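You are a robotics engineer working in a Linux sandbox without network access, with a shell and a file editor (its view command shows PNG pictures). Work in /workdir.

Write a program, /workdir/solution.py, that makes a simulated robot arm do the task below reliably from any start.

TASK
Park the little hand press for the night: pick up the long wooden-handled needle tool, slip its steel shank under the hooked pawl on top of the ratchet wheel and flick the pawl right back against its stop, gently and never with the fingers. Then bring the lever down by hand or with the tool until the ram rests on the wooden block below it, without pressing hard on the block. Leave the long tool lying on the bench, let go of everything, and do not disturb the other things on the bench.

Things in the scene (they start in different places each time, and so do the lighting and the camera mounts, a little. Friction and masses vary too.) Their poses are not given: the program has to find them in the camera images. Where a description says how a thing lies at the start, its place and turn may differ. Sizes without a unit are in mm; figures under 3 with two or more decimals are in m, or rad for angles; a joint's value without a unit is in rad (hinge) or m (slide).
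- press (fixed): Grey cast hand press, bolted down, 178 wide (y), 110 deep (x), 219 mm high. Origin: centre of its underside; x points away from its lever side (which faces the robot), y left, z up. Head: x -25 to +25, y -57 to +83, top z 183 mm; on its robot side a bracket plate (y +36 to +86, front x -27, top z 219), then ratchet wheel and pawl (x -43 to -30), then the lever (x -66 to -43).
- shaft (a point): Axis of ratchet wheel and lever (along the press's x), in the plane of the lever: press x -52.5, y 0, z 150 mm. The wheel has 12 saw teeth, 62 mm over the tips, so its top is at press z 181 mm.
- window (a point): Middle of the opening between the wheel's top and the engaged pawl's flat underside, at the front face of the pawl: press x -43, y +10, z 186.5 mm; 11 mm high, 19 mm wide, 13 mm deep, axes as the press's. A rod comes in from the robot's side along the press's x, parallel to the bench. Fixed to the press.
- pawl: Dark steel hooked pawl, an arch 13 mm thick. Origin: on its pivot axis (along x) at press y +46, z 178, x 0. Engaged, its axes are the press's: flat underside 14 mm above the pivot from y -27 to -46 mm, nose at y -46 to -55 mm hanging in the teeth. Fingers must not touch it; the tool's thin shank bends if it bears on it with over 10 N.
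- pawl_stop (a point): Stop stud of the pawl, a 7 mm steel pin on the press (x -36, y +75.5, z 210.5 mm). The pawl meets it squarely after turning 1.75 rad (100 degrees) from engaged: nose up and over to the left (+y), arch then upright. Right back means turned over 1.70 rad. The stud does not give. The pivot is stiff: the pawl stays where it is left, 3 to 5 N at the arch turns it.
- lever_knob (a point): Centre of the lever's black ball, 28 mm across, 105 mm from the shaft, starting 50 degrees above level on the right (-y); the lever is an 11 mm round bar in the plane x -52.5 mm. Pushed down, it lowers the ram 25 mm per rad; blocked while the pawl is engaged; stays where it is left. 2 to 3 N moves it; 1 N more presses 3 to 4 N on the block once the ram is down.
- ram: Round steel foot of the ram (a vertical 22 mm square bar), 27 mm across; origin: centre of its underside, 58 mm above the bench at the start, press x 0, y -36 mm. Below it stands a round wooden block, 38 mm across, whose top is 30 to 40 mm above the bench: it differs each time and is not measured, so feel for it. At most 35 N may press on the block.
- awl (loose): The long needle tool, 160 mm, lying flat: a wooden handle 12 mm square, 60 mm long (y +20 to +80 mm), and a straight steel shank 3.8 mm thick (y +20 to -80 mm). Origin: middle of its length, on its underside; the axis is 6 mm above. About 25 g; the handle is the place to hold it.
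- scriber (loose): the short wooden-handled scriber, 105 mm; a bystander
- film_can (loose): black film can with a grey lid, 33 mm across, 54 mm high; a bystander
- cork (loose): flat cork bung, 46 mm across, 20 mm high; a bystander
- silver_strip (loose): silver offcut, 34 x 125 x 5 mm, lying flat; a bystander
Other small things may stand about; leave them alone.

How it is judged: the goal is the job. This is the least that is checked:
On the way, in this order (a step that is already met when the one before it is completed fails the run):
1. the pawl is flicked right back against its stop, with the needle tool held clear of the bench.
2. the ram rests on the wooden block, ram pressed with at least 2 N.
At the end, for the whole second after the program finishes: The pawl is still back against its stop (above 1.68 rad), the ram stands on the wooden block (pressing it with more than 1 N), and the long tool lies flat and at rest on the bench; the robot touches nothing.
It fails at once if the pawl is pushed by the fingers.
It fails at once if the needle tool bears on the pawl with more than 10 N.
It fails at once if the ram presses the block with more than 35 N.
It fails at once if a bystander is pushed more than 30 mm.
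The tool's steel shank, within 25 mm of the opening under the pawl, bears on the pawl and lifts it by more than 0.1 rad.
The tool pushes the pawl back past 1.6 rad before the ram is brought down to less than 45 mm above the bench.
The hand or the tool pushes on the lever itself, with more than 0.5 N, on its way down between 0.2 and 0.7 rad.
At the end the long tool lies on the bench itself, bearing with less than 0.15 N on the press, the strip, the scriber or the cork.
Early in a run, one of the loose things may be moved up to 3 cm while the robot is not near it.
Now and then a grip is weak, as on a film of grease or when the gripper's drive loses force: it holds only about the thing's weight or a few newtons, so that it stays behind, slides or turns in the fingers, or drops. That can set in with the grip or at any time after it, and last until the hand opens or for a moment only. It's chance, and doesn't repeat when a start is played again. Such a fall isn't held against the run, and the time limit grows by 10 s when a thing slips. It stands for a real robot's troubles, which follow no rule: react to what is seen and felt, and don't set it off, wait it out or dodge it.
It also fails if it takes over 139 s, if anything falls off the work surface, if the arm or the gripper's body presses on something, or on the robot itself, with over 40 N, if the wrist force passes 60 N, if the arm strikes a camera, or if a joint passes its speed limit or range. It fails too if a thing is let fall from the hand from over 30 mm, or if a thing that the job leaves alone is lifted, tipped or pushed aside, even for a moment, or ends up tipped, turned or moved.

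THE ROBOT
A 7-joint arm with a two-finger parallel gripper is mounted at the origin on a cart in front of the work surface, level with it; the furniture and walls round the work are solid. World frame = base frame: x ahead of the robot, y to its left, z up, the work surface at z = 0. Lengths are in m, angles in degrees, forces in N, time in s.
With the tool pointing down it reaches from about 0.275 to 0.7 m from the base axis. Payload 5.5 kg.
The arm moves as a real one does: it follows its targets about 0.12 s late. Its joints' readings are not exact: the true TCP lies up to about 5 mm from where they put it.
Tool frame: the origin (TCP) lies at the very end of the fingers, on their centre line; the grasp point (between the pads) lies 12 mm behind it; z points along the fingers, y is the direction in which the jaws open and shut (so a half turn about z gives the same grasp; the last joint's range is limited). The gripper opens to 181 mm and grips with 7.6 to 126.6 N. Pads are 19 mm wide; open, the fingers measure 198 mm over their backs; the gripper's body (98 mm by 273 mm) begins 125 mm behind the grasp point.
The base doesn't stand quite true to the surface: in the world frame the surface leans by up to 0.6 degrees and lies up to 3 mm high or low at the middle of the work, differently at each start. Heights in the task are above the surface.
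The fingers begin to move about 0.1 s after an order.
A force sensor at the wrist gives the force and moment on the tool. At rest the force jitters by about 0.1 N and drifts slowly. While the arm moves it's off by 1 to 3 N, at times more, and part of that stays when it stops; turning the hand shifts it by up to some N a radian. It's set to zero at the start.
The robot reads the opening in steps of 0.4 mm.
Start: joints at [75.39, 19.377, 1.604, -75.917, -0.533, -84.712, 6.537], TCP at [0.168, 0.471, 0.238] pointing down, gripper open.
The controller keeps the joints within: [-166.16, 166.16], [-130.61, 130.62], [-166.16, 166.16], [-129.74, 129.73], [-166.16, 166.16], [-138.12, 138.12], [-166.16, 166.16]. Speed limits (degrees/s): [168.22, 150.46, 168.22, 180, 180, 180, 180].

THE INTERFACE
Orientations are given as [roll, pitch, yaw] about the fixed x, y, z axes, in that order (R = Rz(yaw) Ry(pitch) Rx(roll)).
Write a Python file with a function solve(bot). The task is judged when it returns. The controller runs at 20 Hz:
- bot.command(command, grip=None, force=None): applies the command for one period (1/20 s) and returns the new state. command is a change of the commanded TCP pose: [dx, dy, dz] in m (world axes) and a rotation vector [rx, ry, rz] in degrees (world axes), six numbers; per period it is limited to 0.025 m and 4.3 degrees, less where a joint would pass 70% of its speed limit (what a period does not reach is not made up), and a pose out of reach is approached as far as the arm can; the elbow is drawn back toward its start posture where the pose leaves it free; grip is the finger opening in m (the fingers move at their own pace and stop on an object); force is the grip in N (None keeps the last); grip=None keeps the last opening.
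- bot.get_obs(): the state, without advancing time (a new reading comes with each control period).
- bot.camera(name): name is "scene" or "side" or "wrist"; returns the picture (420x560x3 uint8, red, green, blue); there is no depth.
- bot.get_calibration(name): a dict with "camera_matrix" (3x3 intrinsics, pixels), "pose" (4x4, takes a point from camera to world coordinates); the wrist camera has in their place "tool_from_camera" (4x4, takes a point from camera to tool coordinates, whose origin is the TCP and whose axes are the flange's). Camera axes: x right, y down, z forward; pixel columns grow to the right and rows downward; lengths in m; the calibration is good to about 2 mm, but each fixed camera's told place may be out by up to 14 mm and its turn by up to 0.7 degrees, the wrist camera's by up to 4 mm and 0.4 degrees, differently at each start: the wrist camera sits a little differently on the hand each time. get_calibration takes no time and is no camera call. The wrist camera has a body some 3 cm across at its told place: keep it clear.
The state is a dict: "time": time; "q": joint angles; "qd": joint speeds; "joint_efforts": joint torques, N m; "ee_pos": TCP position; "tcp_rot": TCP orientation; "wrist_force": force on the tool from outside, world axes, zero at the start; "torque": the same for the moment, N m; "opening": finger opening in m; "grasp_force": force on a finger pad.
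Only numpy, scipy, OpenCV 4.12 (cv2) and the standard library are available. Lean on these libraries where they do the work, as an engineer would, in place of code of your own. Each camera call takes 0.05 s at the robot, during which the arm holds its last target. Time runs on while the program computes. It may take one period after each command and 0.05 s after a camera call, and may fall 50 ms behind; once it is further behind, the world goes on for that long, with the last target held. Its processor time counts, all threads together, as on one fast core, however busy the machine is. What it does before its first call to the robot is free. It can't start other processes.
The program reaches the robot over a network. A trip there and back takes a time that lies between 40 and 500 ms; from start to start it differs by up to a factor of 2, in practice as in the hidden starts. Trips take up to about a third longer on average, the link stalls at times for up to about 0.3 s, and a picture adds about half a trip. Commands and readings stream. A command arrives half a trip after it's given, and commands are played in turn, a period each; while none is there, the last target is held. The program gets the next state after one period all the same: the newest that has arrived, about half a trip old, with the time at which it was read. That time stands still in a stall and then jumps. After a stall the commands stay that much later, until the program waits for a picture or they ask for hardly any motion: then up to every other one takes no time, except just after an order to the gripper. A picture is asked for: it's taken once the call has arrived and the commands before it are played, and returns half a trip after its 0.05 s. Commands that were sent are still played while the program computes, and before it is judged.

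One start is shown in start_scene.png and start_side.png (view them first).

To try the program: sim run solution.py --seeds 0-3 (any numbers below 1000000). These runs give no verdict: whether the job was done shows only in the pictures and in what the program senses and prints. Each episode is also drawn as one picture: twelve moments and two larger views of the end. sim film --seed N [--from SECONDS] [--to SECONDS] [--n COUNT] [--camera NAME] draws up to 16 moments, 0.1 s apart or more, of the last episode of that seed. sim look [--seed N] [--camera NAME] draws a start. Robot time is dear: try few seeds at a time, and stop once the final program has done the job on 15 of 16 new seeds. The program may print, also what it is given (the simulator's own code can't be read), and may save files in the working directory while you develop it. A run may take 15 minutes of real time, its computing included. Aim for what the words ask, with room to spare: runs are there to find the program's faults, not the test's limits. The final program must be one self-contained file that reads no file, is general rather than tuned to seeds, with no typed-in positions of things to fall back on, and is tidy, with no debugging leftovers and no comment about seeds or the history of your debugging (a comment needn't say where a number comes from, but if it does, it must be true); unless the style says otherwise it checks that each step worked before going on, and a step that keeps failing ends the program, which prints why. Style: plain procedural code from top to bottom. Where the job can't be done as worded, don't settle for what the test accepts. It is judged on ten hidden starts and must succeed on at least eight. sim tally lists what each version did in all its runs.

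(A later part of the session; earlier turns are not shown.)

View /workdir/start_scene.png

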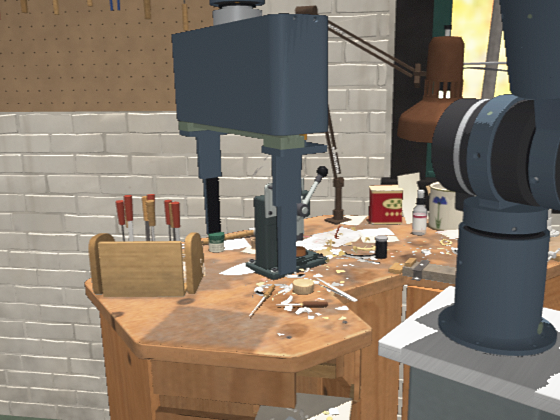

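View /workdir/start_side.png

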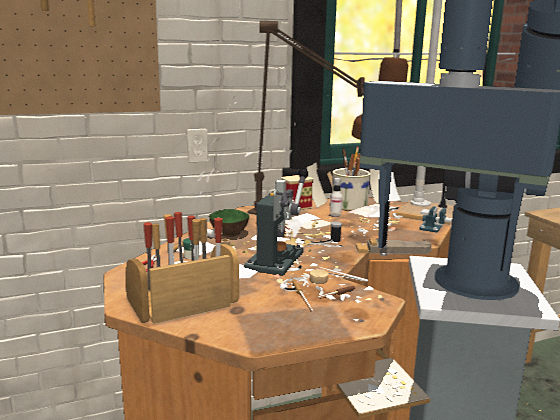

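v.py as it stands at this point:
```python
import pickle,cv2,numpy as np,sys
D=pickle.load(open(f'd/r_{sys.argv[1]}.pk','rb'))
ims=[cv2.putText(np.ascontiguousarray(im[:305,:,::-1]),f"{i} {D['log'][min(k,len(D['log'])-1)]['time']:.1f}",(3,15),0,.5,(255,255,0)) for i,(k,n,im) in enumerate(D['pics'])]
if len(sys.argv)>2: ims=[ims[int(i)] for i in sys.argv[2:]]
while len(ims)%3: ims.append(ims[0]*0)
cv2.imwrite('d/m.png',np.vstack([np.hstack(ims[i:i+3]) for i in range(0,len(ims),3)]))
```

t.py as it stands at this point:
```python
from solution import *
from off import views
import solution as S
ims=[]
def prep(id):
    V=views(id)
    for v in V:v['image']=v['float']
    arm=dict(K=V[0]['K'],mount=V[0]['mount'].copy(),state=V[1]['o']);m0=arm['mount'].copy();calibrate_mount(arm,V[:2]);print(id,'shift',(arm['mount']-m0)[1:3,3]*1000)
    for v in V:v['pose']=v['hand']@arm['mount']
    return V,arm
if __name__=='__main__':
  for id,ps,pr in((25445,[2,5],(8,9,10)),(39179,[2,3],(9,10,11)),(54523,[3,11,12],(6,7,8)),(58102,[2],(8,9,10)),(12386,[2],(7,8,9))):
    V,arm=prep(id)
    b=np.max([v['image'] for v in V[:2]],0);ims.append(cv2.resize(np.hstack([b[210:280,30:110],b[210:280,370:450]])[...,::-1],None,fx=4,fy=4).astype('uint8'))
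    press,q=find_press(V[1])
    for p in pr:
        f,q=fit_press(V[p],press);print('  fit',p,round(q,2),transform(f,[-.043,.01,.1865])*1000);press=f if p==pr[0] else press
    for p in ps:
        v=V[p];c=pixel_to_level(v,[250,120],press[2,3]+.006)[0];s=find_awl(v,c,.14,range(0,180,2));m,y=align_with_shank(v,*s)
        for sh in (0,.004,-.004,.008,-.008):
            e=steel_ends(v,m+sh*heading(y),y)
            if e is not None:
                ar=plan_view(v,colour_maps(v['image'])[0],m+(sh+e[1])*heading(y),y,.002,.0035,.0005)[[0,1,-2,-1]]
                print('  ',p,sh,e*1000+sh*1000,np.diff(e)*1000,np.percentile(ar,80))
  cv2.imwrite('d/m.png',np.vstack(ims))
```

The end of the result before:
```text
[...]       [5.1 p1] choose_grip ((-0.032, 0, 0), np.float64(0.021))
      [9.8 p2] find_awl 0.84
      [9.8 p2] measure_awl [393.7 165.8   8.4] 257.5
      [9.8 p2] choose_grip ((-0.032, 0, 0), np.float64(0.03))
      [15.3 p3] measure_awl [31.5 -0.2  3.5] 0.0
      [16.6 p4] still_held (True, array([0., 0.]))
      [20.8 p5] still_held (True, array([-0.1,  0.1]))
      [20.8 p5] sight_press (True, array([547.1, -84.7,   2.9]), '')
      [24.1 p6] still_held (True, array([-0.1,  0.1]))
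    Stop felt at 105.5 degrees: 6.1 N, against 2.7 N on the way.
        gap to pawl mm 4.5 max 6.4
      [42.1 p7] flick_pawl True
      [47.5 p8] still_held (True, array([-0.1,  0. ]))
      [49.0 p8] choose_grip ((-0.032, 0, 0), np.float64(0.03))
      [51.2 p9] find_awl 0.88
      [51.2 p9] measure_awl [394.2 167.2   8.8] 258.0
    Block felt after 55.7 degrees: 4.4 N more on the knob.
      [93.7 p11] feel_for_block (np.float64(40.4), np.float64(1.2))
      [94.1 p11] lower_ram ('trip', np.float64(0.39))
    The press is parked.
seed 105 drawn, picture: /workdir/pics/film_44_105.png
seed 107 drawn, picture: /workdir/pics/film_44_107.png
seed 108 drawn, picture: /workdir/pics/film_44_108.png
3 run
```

```bash
cd /workdir && python3 v.py 86845 2 3 4 5; python3 - <<'E'
from t import *
V,arm=prep(86845)
for p in (3,5):
    v=from_hand(arm,V[p]);m,y=align_with_shank(v,np.array([.032,0,.0035]),0);e=steel_ends(v,m,y,.013);print(m,y,e,e is not None and awl_from_ends(v,m,y,e))
    if e is not None:print(np.percentile(plan_view(v,colour_maps(v['image'])[0],m+e[1]*heading(y),y,.002,.0035,.0005)[[0,1,-2,-1]],80))
E
```

View /workdir/d/m.png

View /workdir/pics/film_44_105.png

```text
86845 shift [-0.8363 -0.2337]
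[ 0.032  -0.0002  0.0035] 0.1897549 None False
[ 0.032  -0.0001  0.0035] 0.3317828 [-0.0138  0.0796] (array([0.0319, 0.    , 0.002 ]), np.float32(0.3317828))
-0.61694425
```

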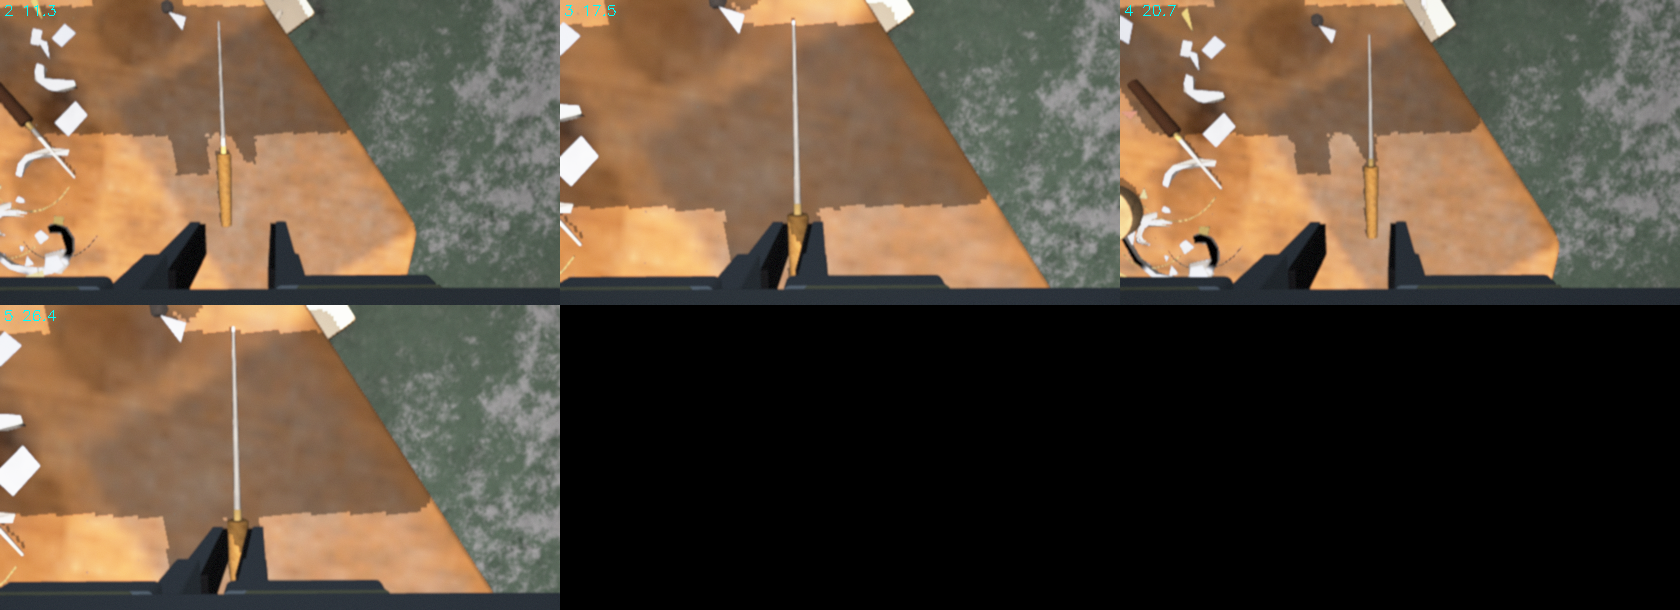

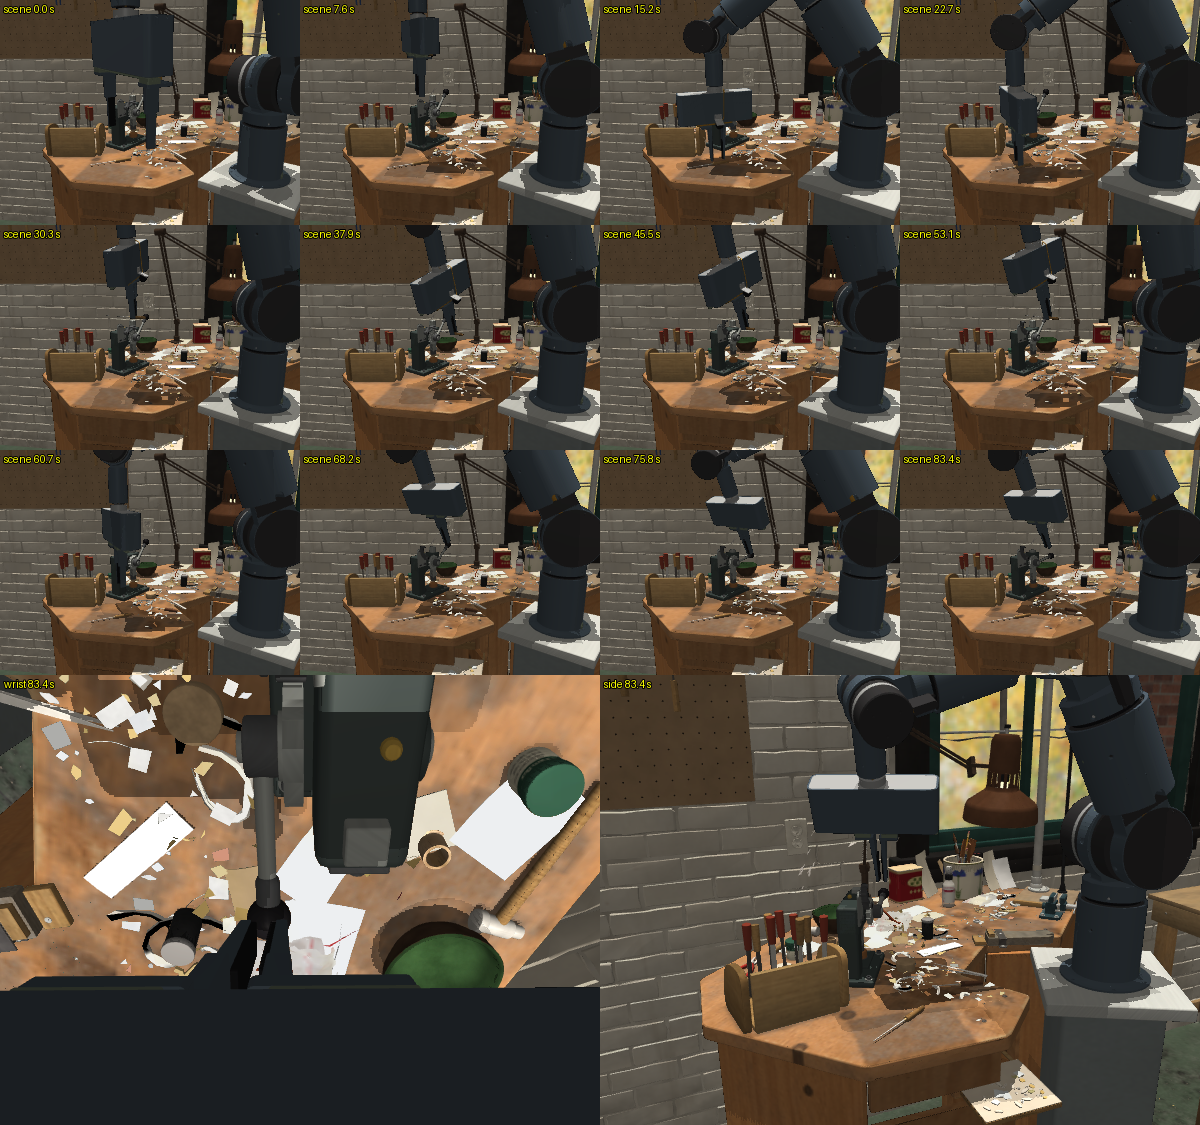

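```bash
cd /workdir && awk 'length>120' solution.py; python3 -m pyflakes solution.py 2>&1 | head; md5sum solution.py; sim run solution.py --seeds 200-203 | tee -a d/final.txt
```

```text
c0b9be2953b4e7ed77bdc639d93b9957  solution.py
seed 200: ran (22.84 s, 2.38 s of it while the program computed)
  peaks (forces smoothed over 0.04 s; joint_speed as a share of its limit): {'wrist_N': 2.67, 'joint_speed': 0.31}
  printed:
    Stopped: the awl was not found on the bench.
seed 201: ran (141.72 s, 2.22 s of it while the program computed)
  peaks (forces smoothed over 0.04 s; joint_speed as a share of its limit): {'wrist_N': 48.06, 'joint_speed': 0.48}
  printed:
    The grip is weak; closing the fingers again.
    Stop felt at 105.2 degrees: 5.6 N, against 2.6 N on the way.
    Block felt after 63.1 degrees: 6.5 N more on the knob.
    The press is parked.
seed 202: ran (113.96 s, 0.91 s of it while the program computed)
  peaks (forces smoothed over 0.04 s; joint_speed as a share of its limit): {'wrist_N': 11.48, 'joint_speed': 0.53}
  printed:
    Stop felt at 105.7 degrees: 5.9 N, against 2.7 N on the way.
    Block felt after 52.5 degrees: 3.3 N more on the knob.
    The press is parked.
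seed 203: stopped at 34.33 s: the force at the wrist passed 60 N (34.33 s, 0.97 s of it while the program computed)
  peaks (forces smoothed over 0.04 s; joint_speed as a share of its limit): {'wrist_N': 64.5, 'joint_speed': 0.43}
  printed:
    The grip is weak; closing the fingers again.
seed 200 drawn, picture: /workdir/pics/film_48_200.png
seed 201 drawn, picture: /workdir/pics/film_48_201.png
seed 202 drawn, picture: /workdir/pics/film_48_202.png
seed 203 drawn, picture: /workdir/pics/film_48_203.png
4 run
```

View /workdir/pics/film_48_200.png

View /workdir/pics/film_48_201.png

View /workdir/pics/film_48_203.png

```bash
cd /workdir && sim film --seed 203 --from 14 --to 34.4 --n 16 --camera wrist; sim film --seed 201 --from 8 --to 60 --n 16 --camera wrist
```

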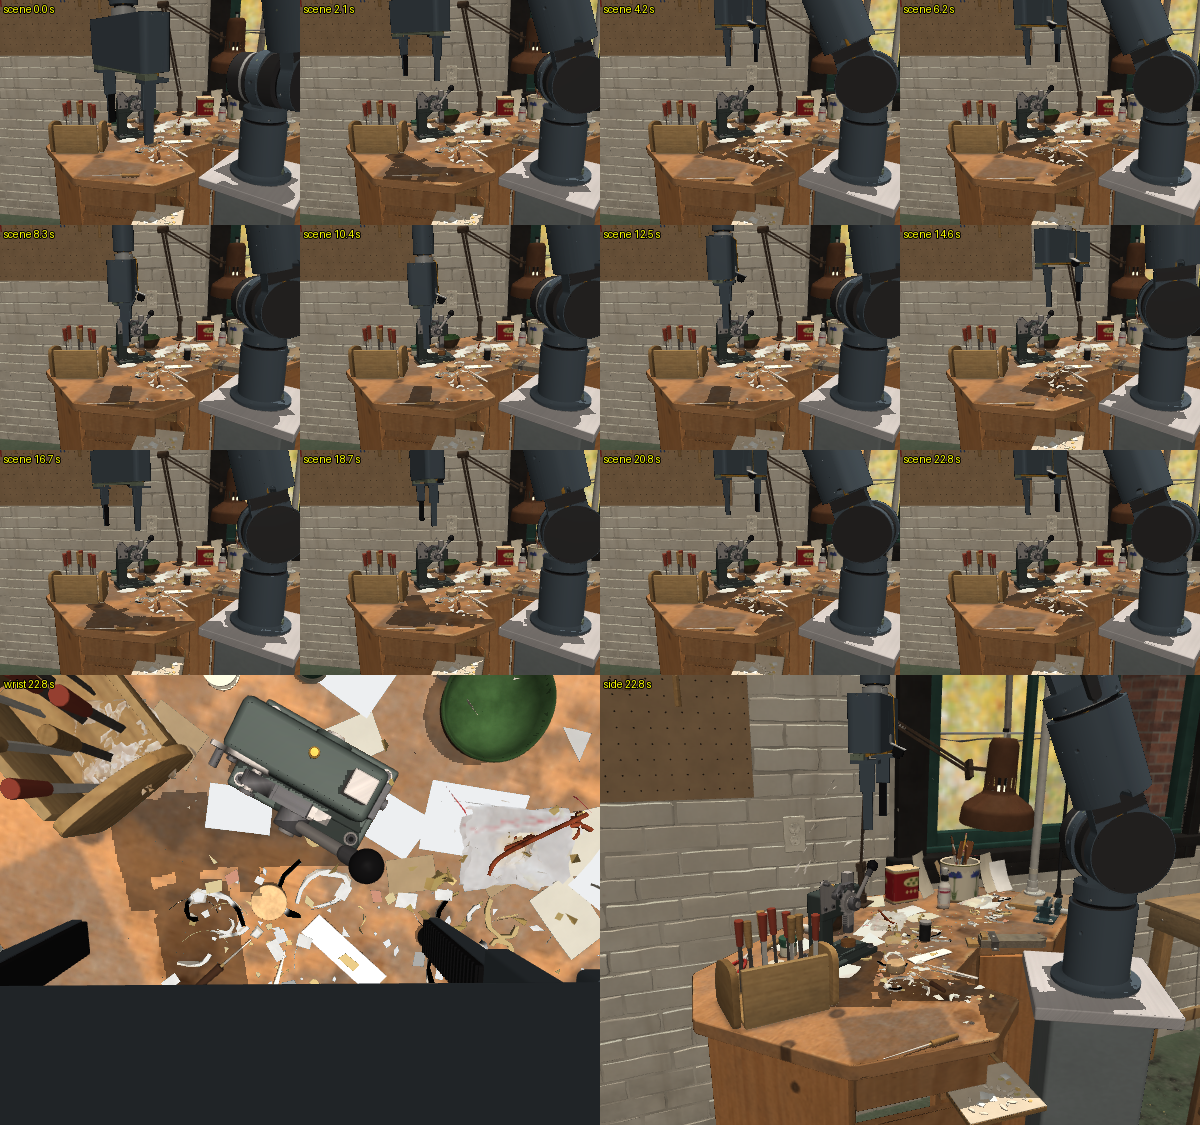

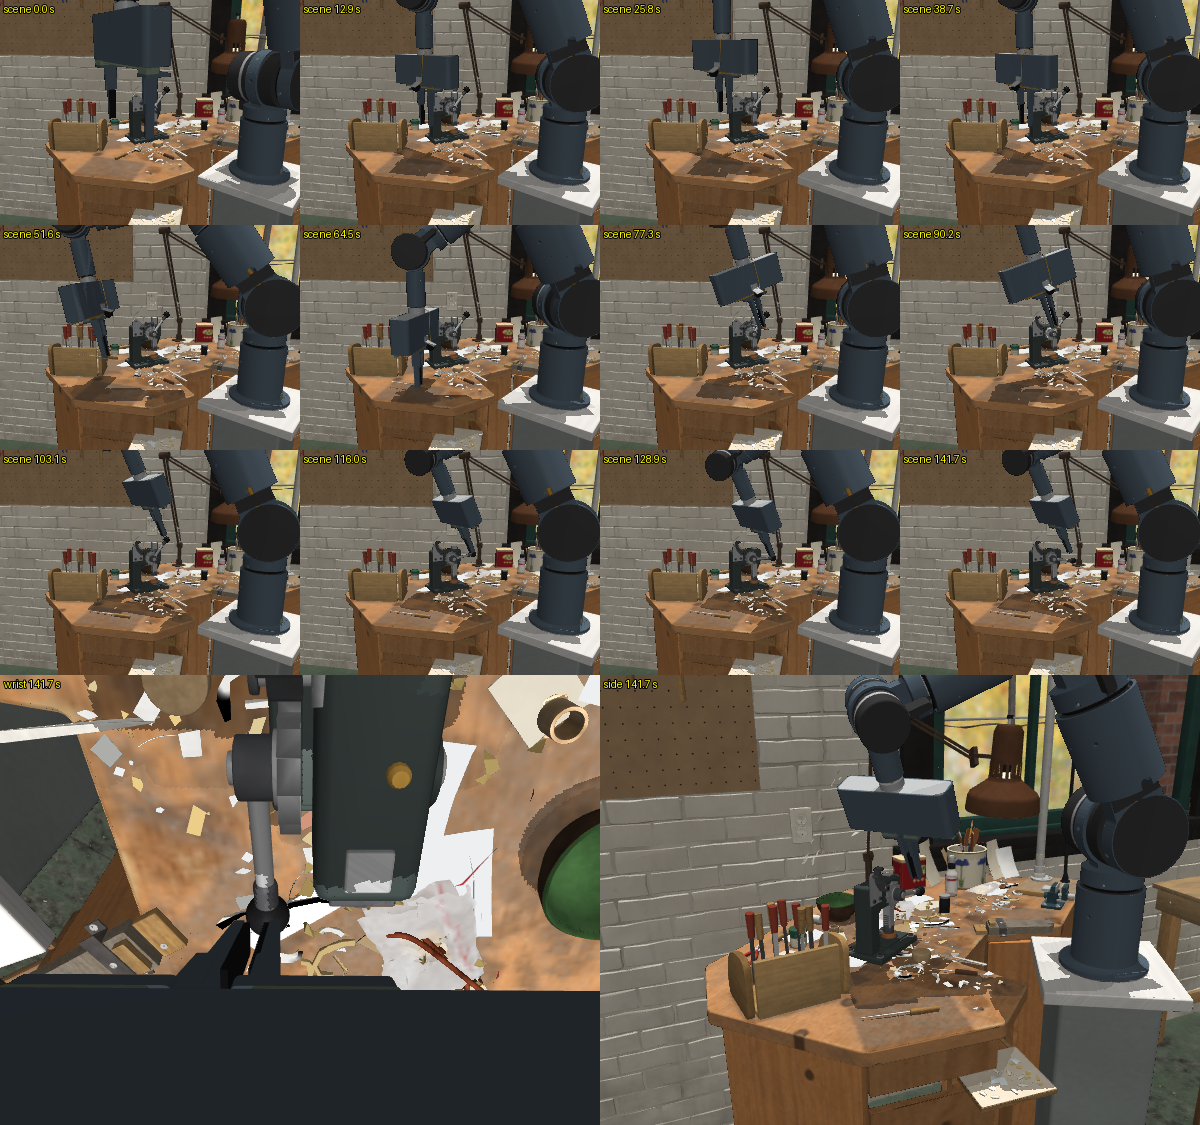

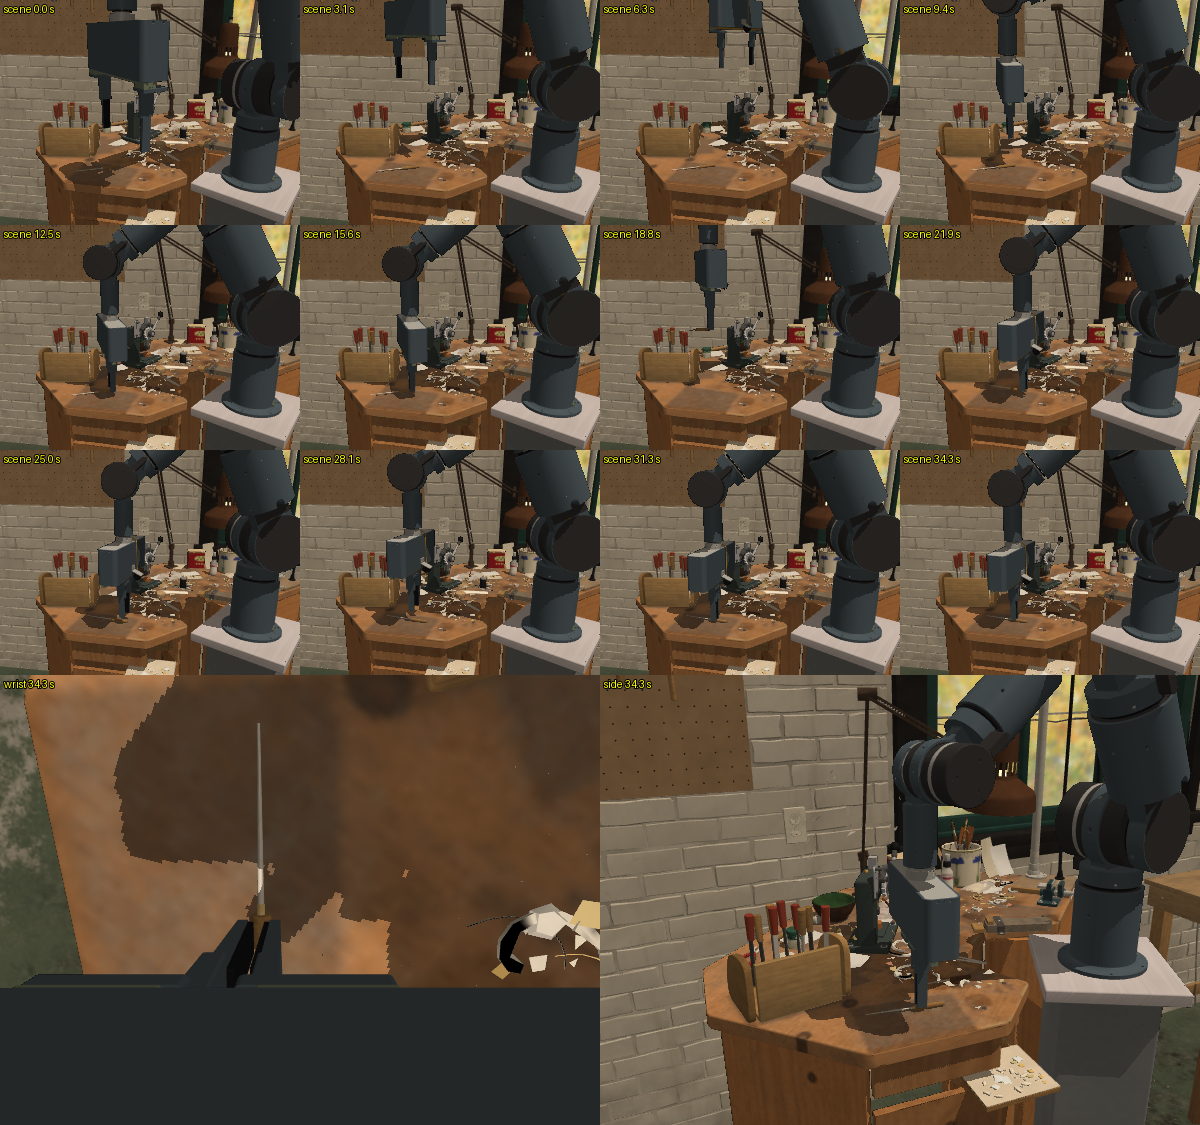

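```text
picture: /workdir/pics/part_3_203.png
picture: /workdir/pics/part_4_201.png
```

View /workdir/pics/part_3_203.png

View /workdir/pics/part_4_201.png

```bash
cd /workdir && cat > fS.py <<'E'

def sight_press(arm,scene,held):
    raise Failure('probe ends after pick-up')
E
cat solution.py wrap.py fS.py > devS.py; sim run devS.py --seeds 200,201,203 | tee -a d/runs.txt
```

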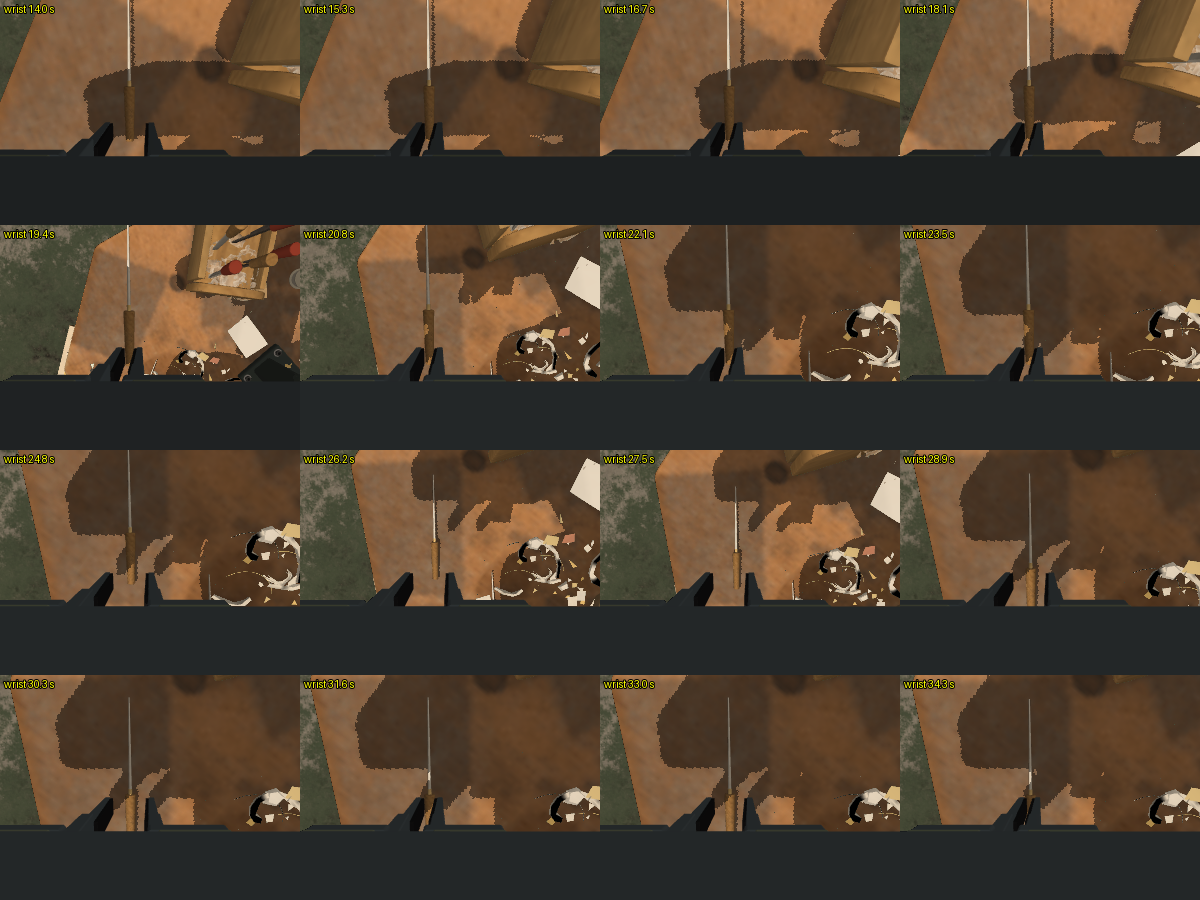

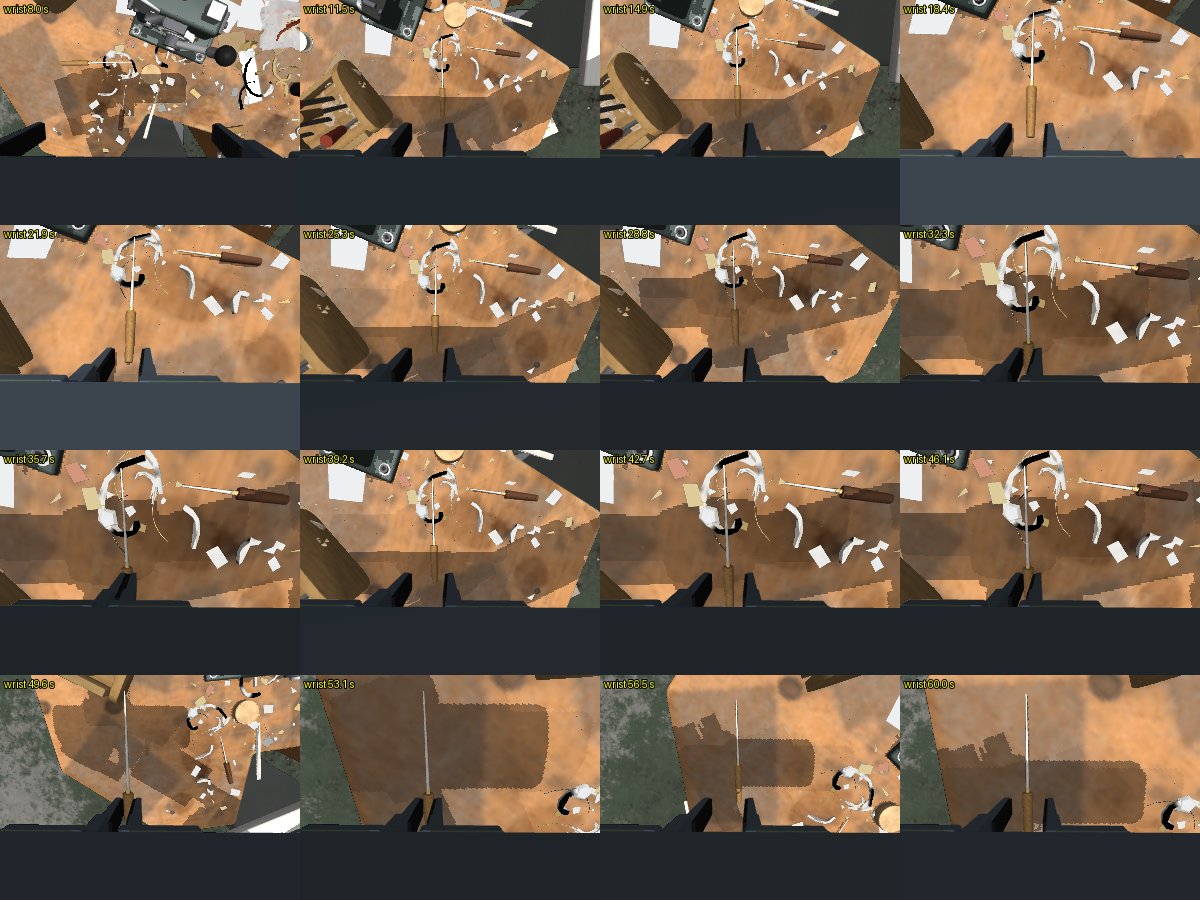

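```text
seed 200: ran (22.8 s, 2.38 s of it while the program computed)
  peaks (forces smoothed over 0.04 s; joint_speed as a share of its limit): {'wrist_N': 2.67, 'joint_speed': 0.31}
  printed:
    id 42261
      [4.9 p1] find_press [612.2 -30.4   1.3] -28.3 q0.87
      [4.9 p1] find_awl 1.0
      [4.9 p1] search_for_awl [371.9 326.2   7.3] 38.0
      [4.9 p1] choose_grip ((-0.032, 0, 0), np.float64(0.088))
      [9.3 p2] find_awl 0.6
      [11.2 p3] find_awl 0.6
      [14.2 p4] find_awl 0.6
      [17.3 p5] find_awl 0.6
      [20.4 p6] find_awl 0.6
    Stopped: the awl was not found on the bench.
seed 201: ran (41.97 s, 2.08 s of it while the program computed)
  peaks (forces smoothed over 0.04 s; joint_speed as a share of its limit): {'wrist_N': 3.82, 'joint_speed': 0.47}
  printed:
    id 79497
      [5.1 p1] find_press [526.2 -29.9  -2.9] -22.3 q0.82
      [5.1 p1] find_awl 0.78
      [5.1 p1] find_awl 0.76
      [8.5 p2] find_awl 0.92
      [8.5 p2] search_for_awl [447.5 143.7   3.1] 270.0
      [8.5 p2] choose_grip ((-0.05, 0, -12), np.float64(0.009))
      [12.8 p3] find_awl 0.95
      [12.8 p3] measure_awl None
      [14.8 p4] find_awl 0.94
      [14.8 p4] measure_awl None
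      [14.8 p4] choose_grip ((-0.032, 0, -12), np.float64(0.013))
      [14.8 p4] choose_spot [430.2 290.9   6.1] 20.0
      [30.5 p7] choose_grip ((-0.032, 0, 0), np.float64(0.079))
      [33.1 p8] find_awl 1.0
      [33.1 p8] measure_awl [436.2 290.6   6.1] 19.7
      [33.1 p8] choose_grip ((-0.032, 0, 0), np.float64(0.074))
      [38.6 p9] measure_awl [33.5 -0.4  3. ] -0.1
      [40.0 p10] still_held (True, array([0. , 0.1]))
    Stopped: probe ends after pick-up.
seed 203: ran (36.1 s, 1.07 s of it while the program computed)
  peaks (forces smoothed over 0.04 s; joint_speed as a share of its limit): {'wrist_N': 3.71, 'joint_speed': 0.43}
  printed:
    id 62679
      [5.5 p1] find_press [555.8 -83.4   3.9] -1.6 q0.78
      [5.5 p1] find_awl 1.0
      [5.5 p1] search_for_awl [459.  290.6   9.9] 52.0
      [5.5 p1] choose_grip ((-0.05, 0, 0), np.float64(0.021))
      [10.0 p2] find_awl 1.0
      [10.0 p2] measure_awl [476.3 295.8   8.7] 54.8
      [10.0 p2] choose_grip ((-0.066, 0, 0), np.float64(0.02))
      [10.0 p2] choose_spot [430.5 271.    8.7] 20.0
      [24.5 p5] choose_grip ((-0.032, 0, 0), np.float64(0.088))
      [26.9 p6] find_awl 1.0
      [26.9 p6] measure_awl [432.6 273.6  11. ] 20.6
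      [26.9 p6] choose_grip ((-0.032, 0, 0), np.float64(0.084))
      [32.6 p7] measure_awl [30.3 -0.  -0.7] 0.2
      [34.0 p8] still_held (True, array([0., 0.]))
    Stopped: probe ends after pick-up.
seed 200 drawn, picture: /workdir/pics/film_51_200.png
seed 201 drawn, picture: /workdir/pics/film_51_201.png
seed 203 drawn, picture: /workdir/pics/film_51_203.png
3 run
```

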